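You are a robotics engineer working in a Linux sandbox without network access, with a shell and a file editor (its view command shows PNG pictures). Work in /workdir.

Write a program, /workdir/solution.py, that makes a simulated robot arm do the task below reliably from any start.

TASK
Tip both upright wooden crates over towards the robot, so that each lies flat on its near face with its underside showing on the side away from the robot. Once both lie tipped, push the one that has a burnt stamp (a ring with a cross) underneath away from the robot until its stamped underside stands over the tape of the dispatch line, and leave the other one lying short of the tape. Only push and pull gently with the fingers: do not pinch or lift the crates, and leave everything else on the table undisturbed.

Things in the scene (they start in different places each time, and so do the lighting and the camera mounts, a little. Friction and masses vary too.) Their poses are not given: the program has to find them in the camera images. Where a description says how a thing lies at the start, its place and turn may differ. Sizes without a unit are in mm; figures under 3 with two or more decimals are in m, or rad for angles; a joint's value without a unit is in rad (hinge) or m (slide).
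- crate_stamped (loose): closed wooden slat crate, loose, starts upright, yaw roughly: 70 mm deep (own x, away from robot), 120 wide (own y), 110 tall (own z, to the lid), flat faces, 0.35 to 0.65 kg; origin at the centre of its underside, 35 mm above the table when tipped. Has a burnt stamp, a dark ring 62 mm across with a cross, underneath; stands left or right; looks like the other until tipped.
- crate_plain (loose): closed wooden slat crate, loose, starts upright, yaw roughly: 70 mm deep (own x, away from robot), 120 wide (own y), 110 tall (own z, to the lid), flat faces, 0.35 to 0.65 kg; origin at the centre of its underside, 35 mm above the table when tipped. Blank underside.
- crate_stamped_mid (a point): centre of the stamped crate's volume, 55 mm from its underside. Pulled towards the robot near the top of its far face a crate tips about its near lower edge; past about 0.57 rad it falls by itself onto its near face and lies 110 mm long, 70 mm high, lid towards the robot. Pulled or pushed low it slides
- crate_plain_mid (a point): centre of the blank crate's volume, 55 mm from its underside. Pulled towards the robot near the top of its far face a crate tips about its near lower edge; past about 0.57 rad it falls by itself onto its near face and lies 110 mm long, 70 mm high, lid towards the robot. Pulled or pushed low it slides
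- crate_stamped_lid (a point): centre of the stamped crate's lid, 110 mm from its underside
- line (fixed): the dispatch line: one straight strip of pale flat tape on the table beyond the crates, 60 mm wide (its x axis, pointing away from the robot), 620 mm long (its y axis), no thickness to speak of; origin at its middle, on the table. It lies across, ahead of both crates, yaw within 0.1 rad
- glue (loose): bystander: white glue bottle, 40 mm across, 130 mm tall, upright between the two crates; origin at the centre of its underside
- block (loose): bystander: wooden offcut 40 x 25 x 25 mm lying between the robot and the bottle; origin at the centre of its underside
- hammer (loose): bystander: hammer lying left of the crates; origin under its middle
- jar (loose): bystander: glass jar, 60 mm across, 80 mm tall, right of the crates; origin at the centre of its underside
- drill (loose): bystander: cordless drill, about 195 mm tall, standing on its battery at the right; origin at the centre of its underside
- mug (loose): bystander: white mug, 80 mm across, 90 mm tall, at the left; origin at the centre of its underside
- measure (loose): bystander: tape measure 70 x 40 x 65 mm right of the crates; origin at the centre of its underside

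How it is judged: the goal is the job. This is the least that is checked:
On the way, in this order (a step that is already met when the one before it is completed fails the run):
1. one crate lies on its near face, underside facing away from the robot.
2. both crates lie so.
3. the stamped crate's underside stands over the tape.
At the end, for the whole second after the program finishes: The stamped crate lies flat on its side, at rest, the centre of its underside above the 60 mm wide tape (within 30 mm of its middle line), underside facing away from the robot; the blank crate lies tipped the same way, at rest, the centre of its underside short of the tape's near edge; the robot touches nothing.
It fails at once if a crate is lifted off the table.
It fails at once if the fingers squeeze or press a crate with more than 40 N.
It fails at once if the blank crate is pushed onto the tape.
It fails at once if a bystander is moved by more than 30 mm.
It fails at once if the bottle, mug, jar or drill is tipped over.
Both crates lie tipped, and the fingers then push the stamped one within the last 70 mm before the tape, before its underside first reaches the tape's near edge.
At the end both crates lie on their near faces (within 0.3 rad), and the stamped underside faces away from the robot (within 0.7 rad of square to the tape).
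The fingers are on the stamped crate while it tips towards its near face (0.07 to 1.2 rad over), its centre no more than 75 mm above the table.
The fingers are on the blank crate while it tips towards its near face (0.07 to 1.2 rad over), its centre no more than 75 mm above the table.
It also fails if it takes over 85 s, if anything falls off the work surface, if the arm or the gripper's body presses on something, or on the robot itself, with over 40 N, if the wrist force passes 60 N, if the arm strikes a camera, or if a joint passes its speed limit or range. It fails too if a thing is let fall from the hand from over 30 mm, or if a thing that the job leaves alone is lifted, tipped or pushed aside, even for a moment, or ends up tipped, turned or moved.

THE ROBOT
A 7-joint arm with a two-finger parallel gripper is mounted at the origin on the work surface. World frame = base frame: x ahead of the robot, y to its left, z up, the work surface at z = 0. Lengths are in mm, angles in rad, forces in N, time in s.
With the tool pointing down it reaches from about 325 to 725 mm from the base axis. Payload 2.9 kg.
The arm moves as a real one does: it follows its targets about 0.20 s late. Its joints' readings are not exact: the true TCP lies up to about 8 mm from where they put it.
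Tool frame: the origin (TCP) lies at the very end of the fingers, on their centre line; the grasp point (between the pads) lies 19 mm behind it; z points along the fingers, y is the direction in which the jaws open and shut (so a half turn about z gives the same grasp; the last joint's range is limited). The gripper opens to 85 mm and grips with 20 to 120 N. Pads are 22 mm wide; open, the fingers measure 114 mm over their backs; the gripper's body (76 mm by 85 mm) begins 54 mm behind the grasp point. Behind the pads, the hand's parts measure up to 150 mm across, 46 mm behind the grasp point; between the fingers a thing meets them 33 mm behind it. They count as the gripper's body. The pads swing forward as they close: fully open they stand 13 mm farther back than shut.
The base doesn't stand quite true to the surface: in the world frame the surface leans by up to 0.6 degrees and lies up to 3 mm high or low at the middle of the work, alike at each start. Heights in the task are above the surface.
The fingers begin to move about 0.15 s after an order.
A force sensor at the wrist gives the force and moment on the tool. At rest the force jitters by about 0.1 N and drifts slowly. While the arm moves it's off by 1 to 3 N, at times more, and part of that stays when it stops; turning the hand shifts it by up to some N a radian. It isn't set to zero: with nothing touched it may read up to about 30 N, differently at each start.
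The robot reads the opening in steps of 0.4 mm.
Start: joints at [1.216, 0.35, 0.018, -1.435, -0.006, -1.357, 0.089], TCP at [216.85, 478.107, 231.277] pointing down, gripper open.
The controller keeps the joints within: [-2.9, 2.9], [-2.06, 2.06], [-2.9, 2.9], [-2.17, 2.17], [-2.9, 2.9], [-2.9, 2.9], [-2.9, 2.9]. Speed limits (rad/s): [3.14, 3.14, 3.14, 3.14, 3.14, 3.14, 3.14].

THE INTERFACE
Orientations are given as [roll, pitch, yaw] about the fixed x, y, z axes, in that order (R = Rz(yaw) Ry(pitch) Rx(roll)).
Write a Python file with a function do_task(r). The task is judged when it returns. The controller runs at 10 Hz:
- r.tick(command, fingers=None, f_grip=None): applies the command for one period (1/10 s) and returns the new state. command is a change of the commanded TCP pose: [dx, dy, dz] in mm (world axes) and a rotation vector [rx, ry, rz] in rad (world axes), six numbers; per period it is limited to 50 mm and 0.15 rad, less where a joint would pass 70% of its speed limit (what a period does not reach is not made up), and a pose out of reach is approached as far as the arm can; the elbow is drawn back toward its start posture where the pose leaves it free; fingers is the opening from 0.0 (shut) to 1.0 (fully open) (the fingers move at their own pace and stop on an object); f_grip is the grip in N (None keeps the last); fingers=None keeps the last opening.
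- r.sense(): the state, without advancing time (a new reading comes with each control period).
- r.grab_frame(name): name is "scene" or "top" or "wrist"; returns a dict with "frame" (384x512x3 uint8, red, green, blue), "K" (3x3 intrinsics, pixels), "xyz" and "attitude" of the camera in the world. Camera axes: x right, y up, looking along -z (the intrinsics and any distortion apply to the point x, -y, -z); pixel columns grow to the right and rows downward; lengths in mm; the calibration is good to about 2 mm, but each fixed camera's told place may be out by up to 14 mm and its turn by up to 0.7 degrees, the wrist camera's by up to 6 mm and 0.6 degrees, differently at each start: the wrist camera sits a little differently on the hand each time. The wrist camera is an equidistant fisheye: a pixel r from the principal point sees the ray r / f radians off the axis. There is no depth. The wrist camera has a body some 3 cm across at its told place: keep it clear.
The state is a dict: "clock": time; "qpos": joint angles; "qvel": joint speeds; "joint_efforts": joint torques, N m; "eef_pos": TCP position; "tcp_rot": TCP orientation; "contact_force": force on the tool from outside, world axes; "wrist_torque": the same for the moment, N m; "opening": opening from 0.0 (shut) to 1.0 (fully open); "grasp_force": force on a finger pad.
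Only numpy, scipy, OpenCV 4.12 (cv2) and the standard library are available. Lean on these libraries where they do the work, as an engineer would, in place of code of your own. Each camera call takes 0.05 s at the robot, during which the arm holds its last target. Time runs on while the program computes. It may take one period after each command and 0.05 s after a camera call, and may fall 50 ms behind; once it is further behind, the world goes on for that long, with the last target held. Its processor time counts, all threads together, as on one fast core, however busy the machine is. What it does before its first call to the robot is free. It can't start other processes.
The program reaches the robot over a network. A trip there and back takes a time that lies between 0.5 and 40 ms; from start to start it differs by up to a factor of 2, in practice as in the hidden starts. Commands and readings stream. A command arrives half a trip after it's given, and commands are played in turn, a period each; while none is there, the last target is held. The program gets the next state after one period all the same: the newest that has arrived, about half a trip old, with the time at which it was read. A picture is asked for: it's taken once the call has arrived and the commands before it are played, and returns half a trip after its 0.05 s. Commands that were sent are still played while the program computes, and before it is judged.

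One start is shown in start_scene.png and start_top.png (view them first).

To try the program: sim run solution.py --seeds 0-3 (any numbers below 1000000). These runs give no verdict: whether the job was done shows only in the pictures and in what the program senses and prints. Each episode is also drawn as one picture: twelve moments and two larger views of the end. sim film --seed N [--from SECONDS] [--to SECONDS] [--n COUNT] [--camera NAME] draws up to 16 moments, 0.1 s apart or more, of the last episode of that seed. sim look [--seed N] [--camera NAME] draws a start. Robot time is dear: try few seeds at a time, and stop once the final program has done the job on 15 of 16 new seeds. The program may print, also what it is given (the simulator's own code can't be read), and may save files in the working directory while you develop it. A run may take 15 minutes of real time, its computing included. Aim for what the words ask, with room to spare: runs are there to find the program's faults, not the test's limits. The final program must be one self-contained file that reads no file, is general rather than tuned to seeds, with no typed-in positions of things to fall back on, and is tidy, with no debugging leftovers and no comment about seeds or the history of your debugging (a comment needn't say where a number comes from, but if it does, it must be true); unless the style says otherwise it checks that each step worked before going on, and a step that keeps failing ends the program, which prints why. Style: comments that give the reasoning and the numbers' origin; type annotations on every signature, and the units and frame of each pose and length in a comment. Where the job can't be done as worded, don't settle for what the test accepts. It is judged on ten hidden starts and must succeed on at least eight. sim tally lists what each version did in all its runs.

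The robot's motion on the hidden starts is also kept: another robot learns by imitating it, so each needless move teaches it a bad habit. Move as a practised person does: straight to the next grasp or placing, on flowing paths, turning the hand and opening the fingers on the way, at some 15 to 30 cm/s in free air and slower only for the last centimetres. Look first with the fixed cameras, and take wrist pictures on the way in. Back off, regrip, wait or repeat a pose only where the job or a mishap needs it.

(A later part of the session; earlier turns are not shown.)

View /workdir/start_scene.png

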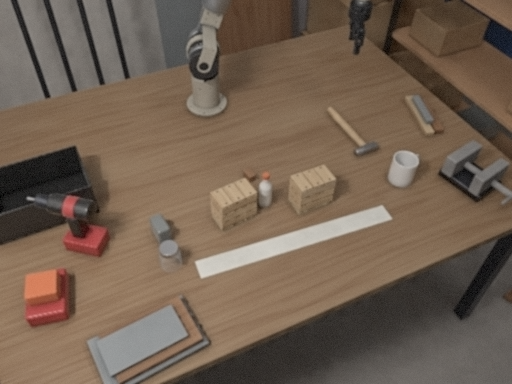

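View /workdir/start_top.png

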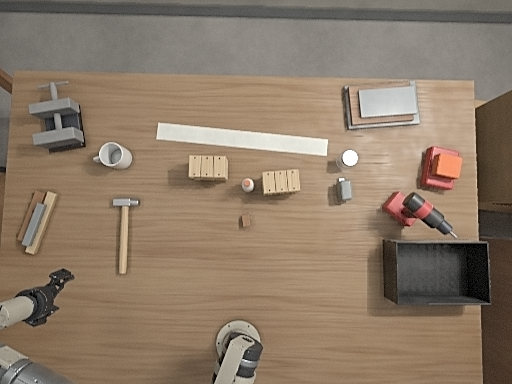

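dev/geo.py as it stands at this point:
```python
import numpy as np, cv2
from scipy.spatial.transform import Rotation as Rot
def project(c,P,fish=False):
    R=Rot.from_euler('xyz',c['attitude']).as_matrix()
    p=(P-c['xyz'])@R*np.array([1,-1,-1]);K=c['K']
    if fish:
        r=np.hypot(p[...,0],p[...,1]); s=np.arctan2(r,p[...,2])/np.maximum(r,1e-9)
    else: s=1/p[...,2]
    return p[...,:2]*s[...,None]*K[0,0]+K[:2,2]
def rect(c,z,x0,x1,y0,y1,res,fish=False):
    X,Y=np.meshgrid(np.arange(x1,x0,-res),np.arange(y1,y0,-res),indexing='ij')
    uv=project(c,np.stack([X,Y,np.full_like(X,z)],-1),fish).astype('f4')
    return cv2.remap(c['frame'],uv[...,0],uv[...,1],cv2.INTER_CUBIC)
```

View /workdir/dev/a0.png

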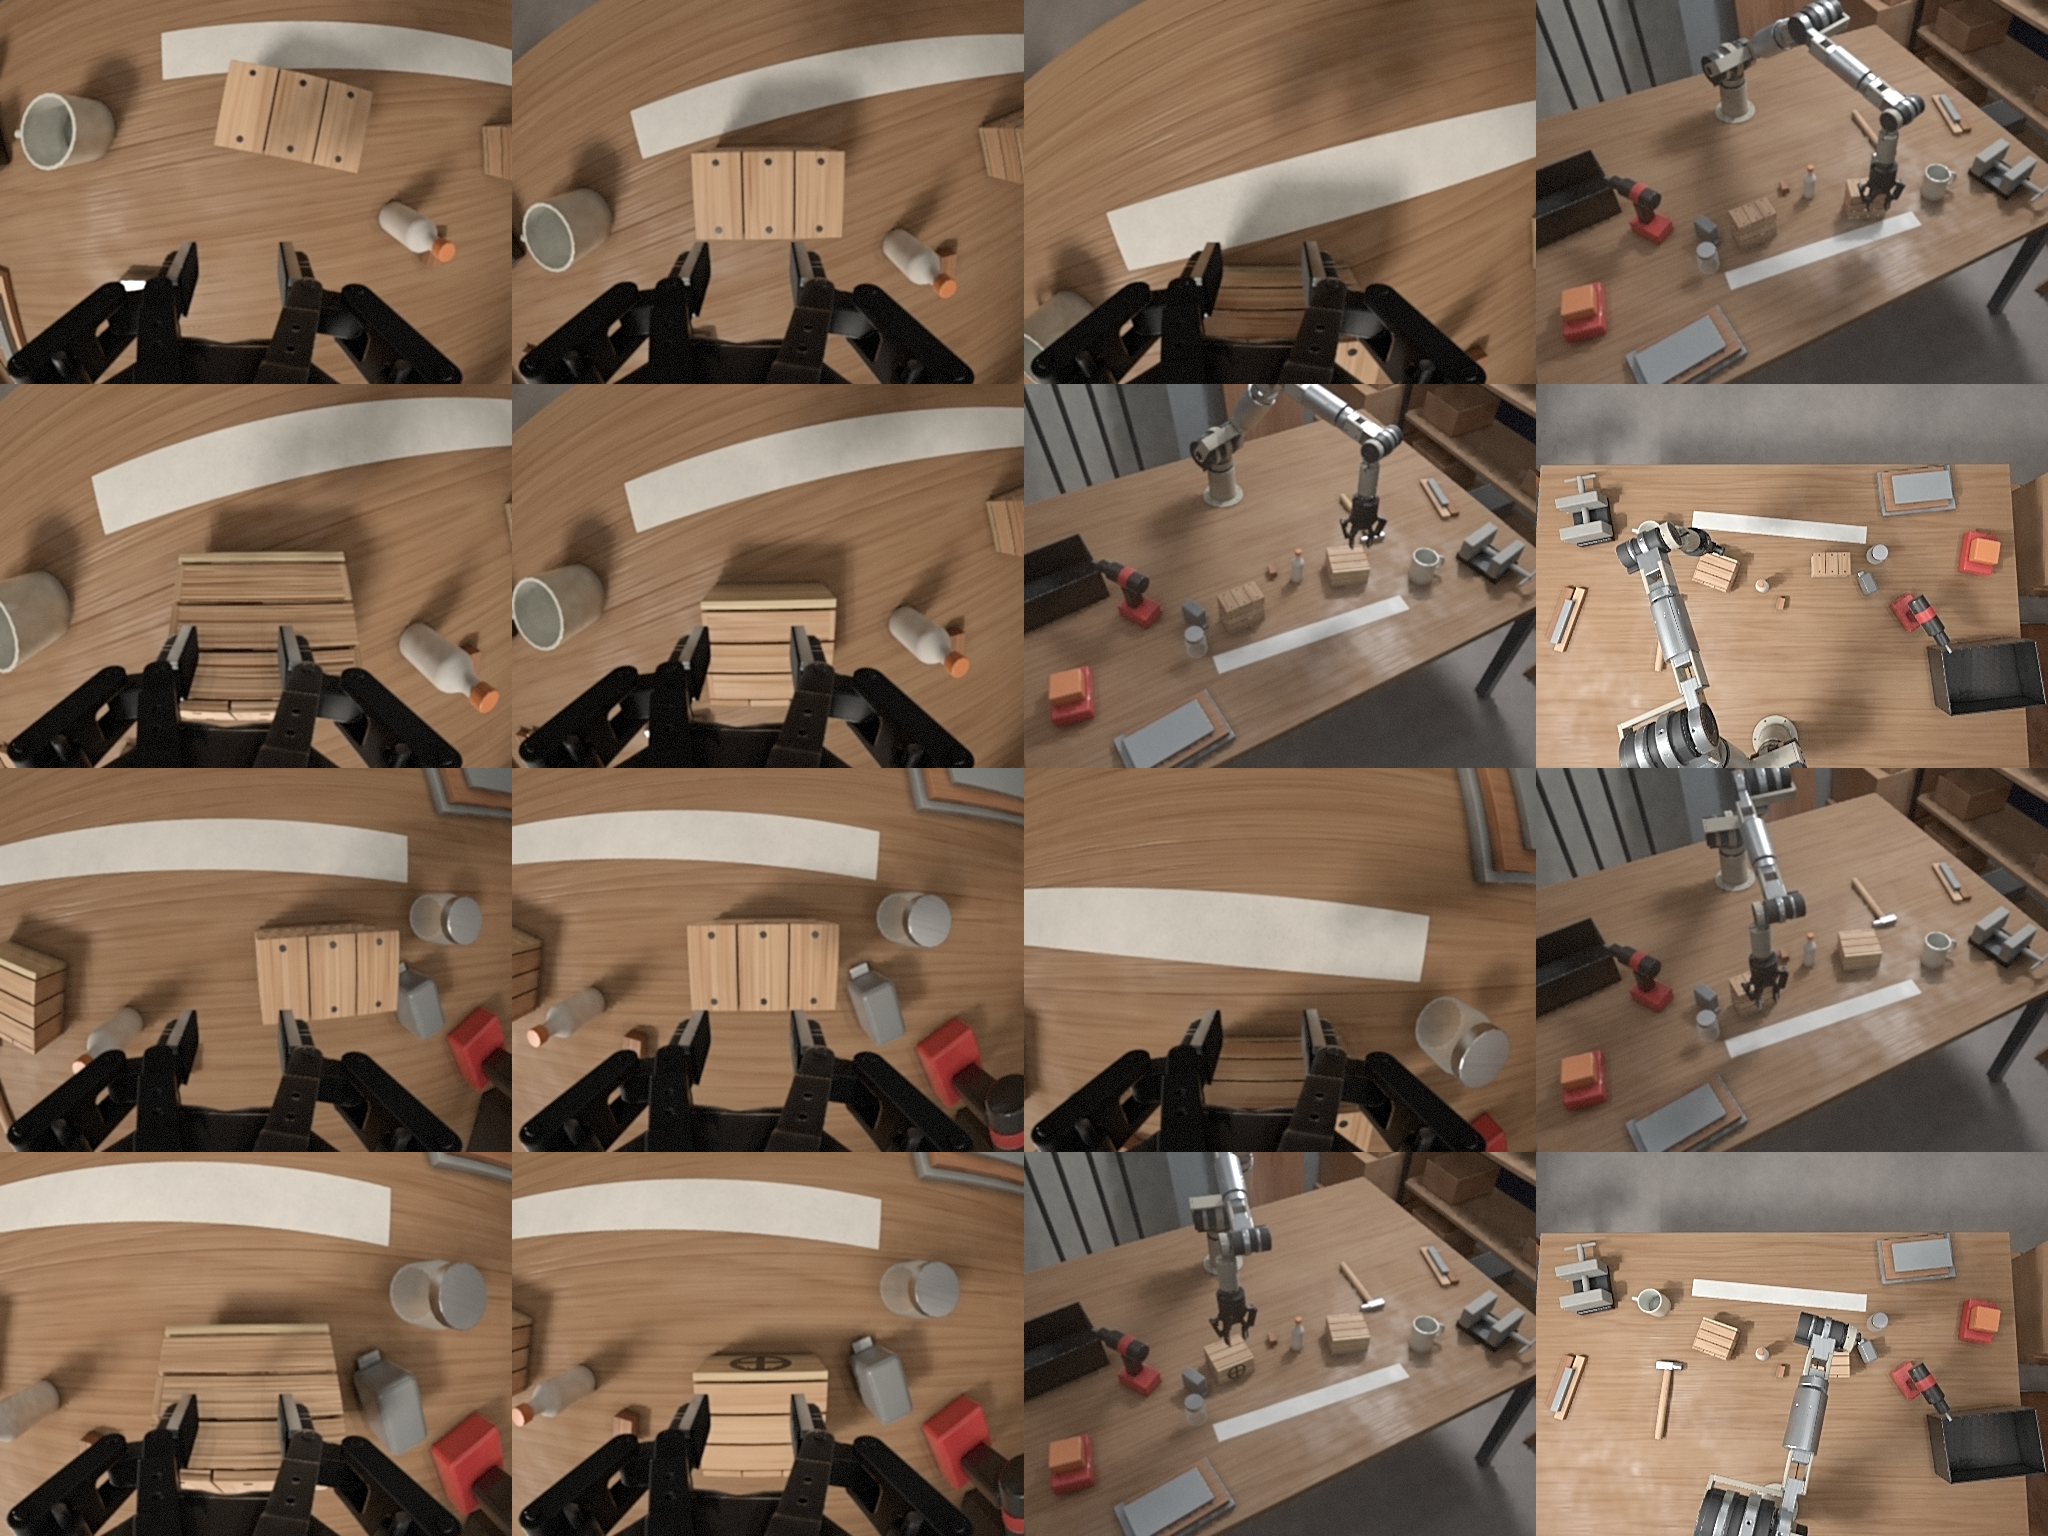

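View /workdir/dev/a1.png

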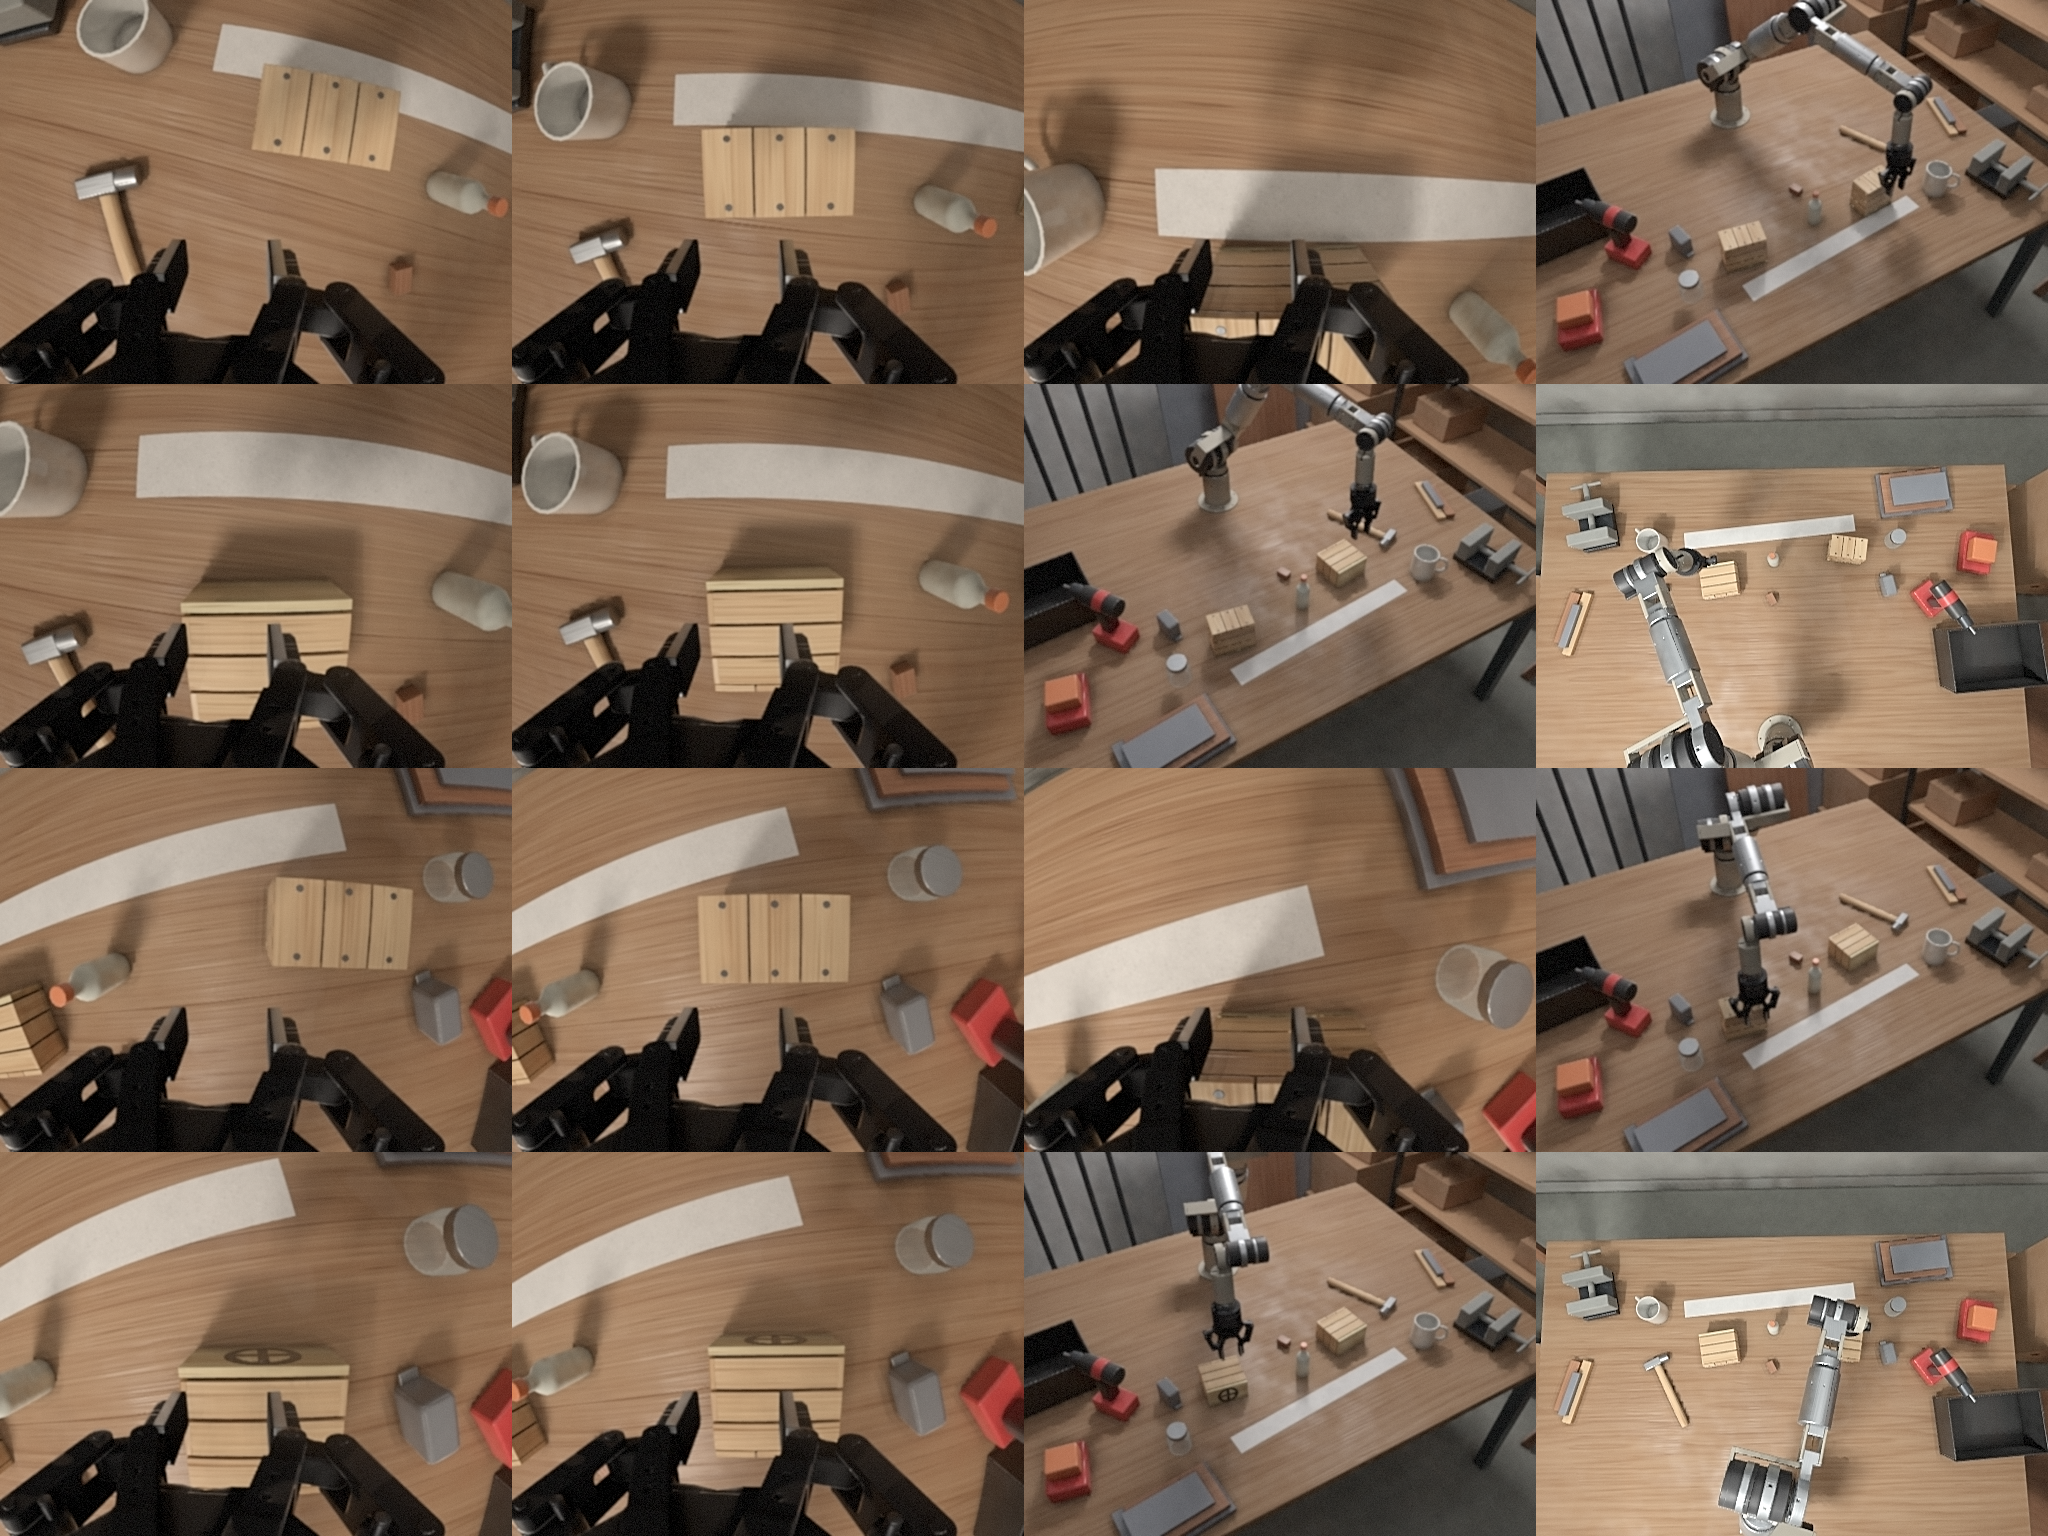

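```bash
cd /workdir; mkdir -p dev/looks; time (for s in $(seq 6 45); do p=$(sim look --seed $s --camera top | awk '{print $2}'); mv $p dev/looks/top_$s.png; done); python3 - <<'E'
import cv2,numpy as np
ims=[]
for s in range(6,46):
    im=cv2.resize(cv2.imread(f'dev/looks/top_{s}.png')[115:250,90:390],None,fx=1.66,fy=1.66,interpolation=cv2.INTER_CUBIC);cv2.putText(im,str(s),(3,15),0,.6,(0,0,255),2);ims.append(im)
cv2.imwrite('dev/a.png',np.vstack([np.hstack(ims[i:i+4]) for i in range(0,20,4)]))
cv2.imwrite('dev/b.png',np.vstack([np.hstack(ims[i:i+4]) for i in range(20,40,4)]))
E
```

View /workdir/dev/a.png

View /workdir/dev/b.png

```text

real	1m50.071s
user	0m1.545s
sys	0m0.527s
```

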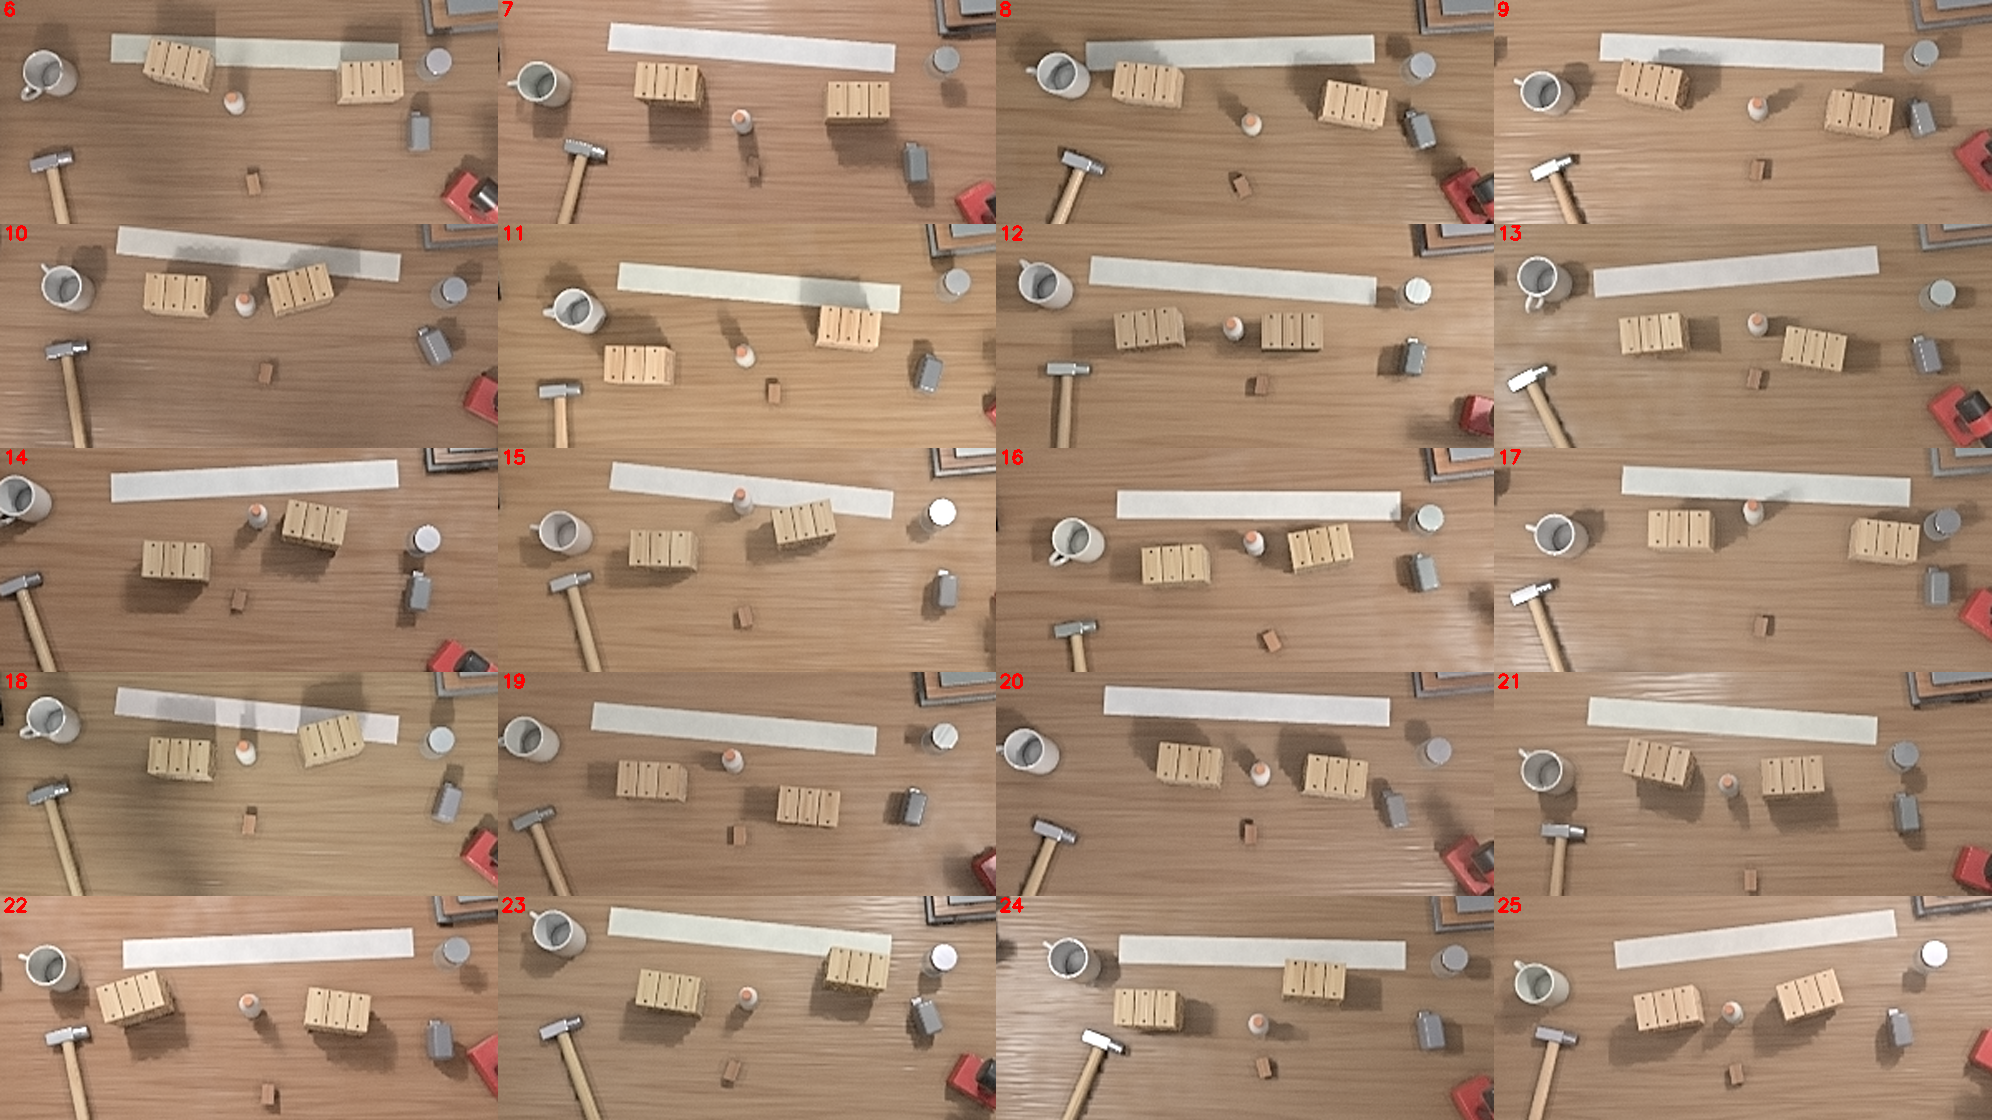

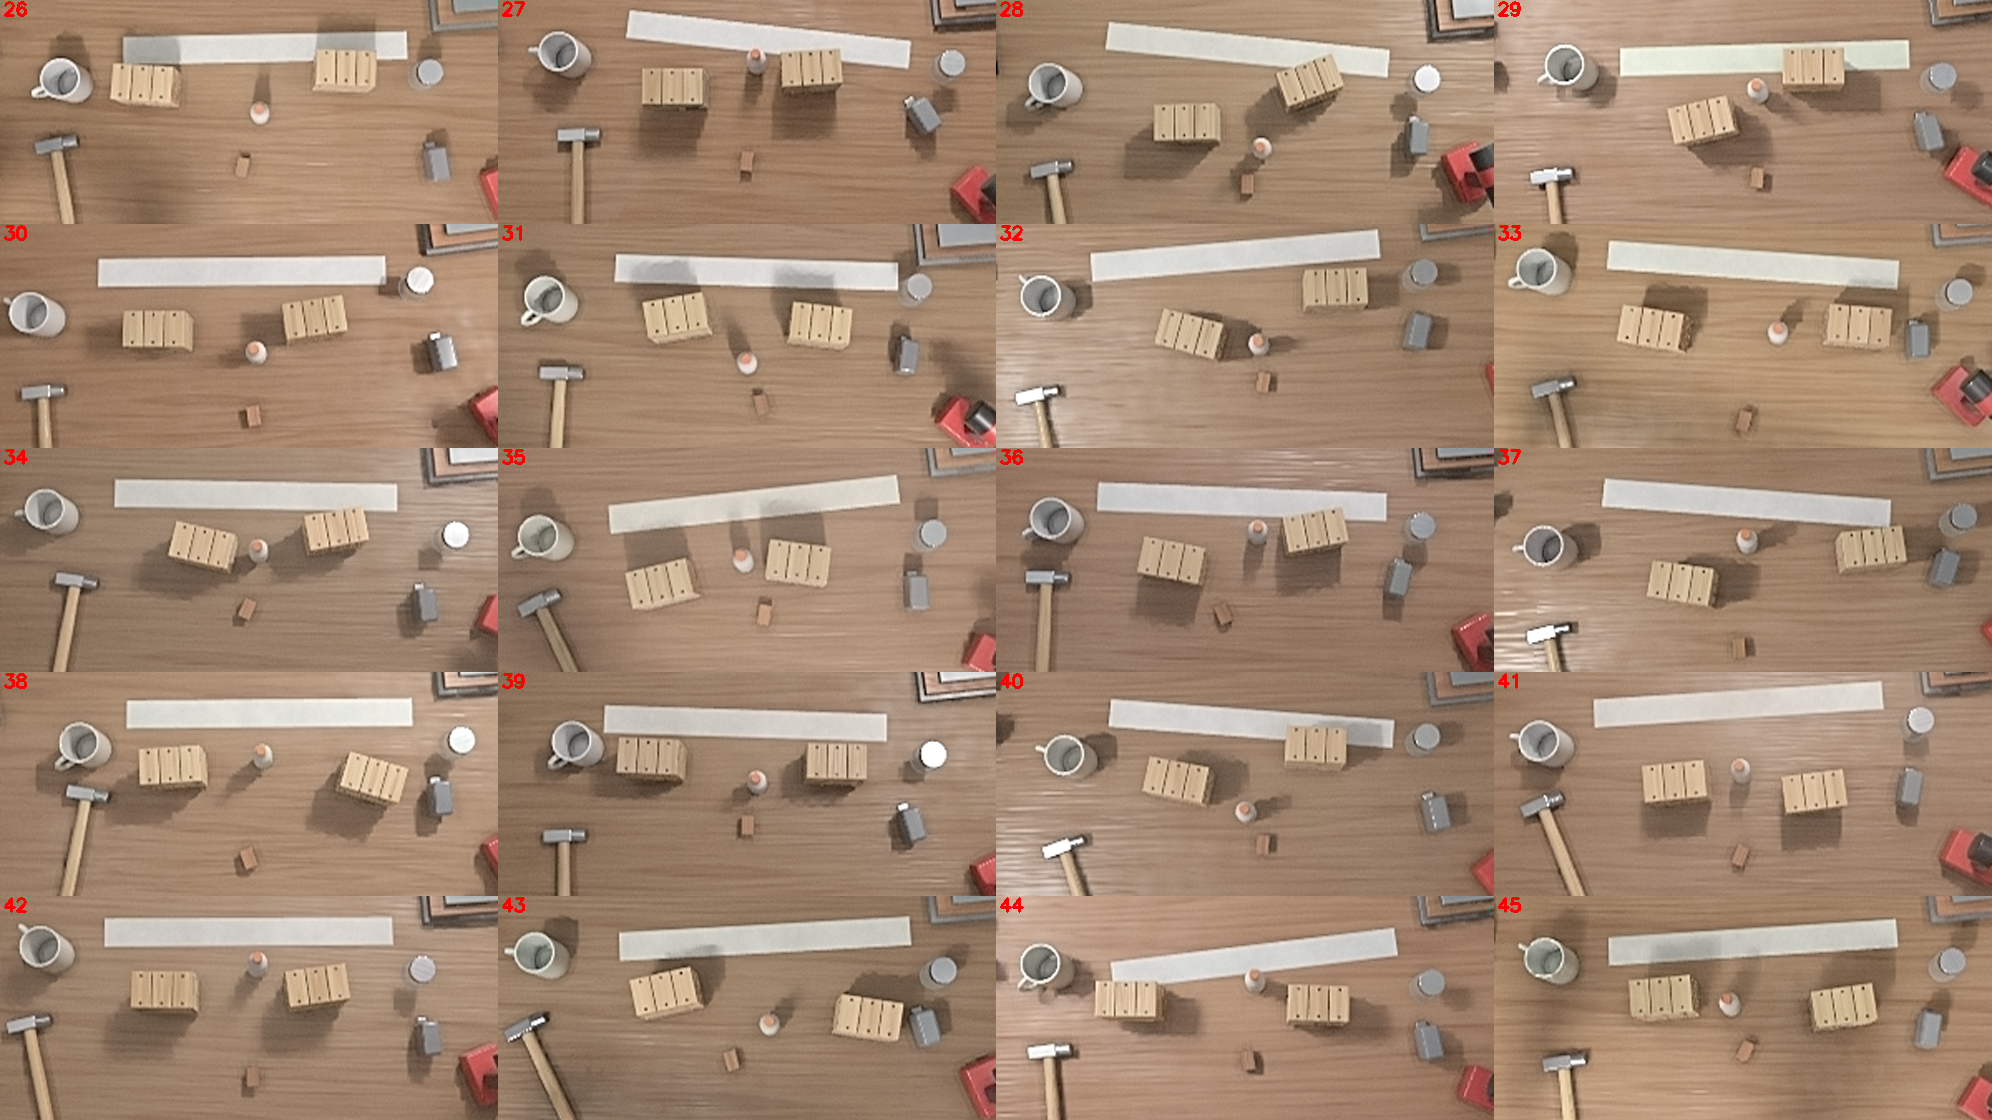

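```bash
cd /workdir; cat > dev/t.py <<'E'
import sys;sys.path.insert(0,'dev')
from geo import *
import pickle,glob
from scipy.optimize import least_squares
def patch(c,o,eu,ev,nu,nv,fish):
    U,V=np.meshgrid(np.arange(nu,-nu,-.5),np.arange(nv,-nv,-.5),indexing='ij')
    uv=project(c,o+U[...,None]*eu+V[...,None]*ev,fish).astype('f4')
    return cv2.remap(c['frame'],uv[...,0],uv[...,1],cv2.INTER_CUBIC)[...,::-1]
rows=[];Q=[];X=[]
for f,cr in zip(sorted(glob.glob('dev/ex1_*.pkl')),([(658,168,-.36),(586,-184,0)],[(618,228,.12),(624,-220,-.16)])):
    L,F=pickle.load(open(f,'rb'))
    for m,s in L: Q.append(s['qpos']);X.append(s['eef_pos'])
    for k,(x,y,a) in enumerate(cr):
        G=F[3+8*k:11+8*k];eu=np.array([np.cos(a),np.sin(a),0]);ev=np.array([-eu[1],eu[0],0]);o=np.array([x,y,0.]);ez=np.array([0,0,1.])
        rows.append(np.hstack([patch(G[0][2],o+110*ez,eu,ev,85,85,1),patch(G[1][2],o+110*ez,eu,ev,85,85,1),patch(G[5][2],o+70*ez-90*eu,eu,ev,85,85,1),patch(G[5][2],o+35*ez-35*eu,ez,-ev,85,85,1),patch(G[6][2],o+35*ez-35*eu,ez,-ev,85,85,0),patch(G[6][2],o+70*ez-90*eu,eu,ev,85,85,0)]))
cv2.imwrite('dev/a.png',np.vstack(rows))
Q=np.array(Q);X=np.array(X)
def fk(p,q):
    R=Rot.identity(len(q));P=np.zeros((len(q),3))
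    for i,(ax,sg,l) in enumerate(zip('zyzyzyz',(1,1,1,-1,1,-1,1),(p[0],p[1],0,p[2],0,p[3],0))):
        R=R*Rot.from_euler(ax,sg*q[:,i]);P=P+R.apply([0,0,l])
    return P
r=least_squares(lambda p:(fk(p,Q)-X).ravel(),[340,400,400,300]);print(r.x,np.abs(r.fun).max())
E
python3 dev/t.py
```

View /workdir/dev/a.png

```text
[733.8898012  408.25702144 350.05550765 817.16862603] 58.231109013110625
```

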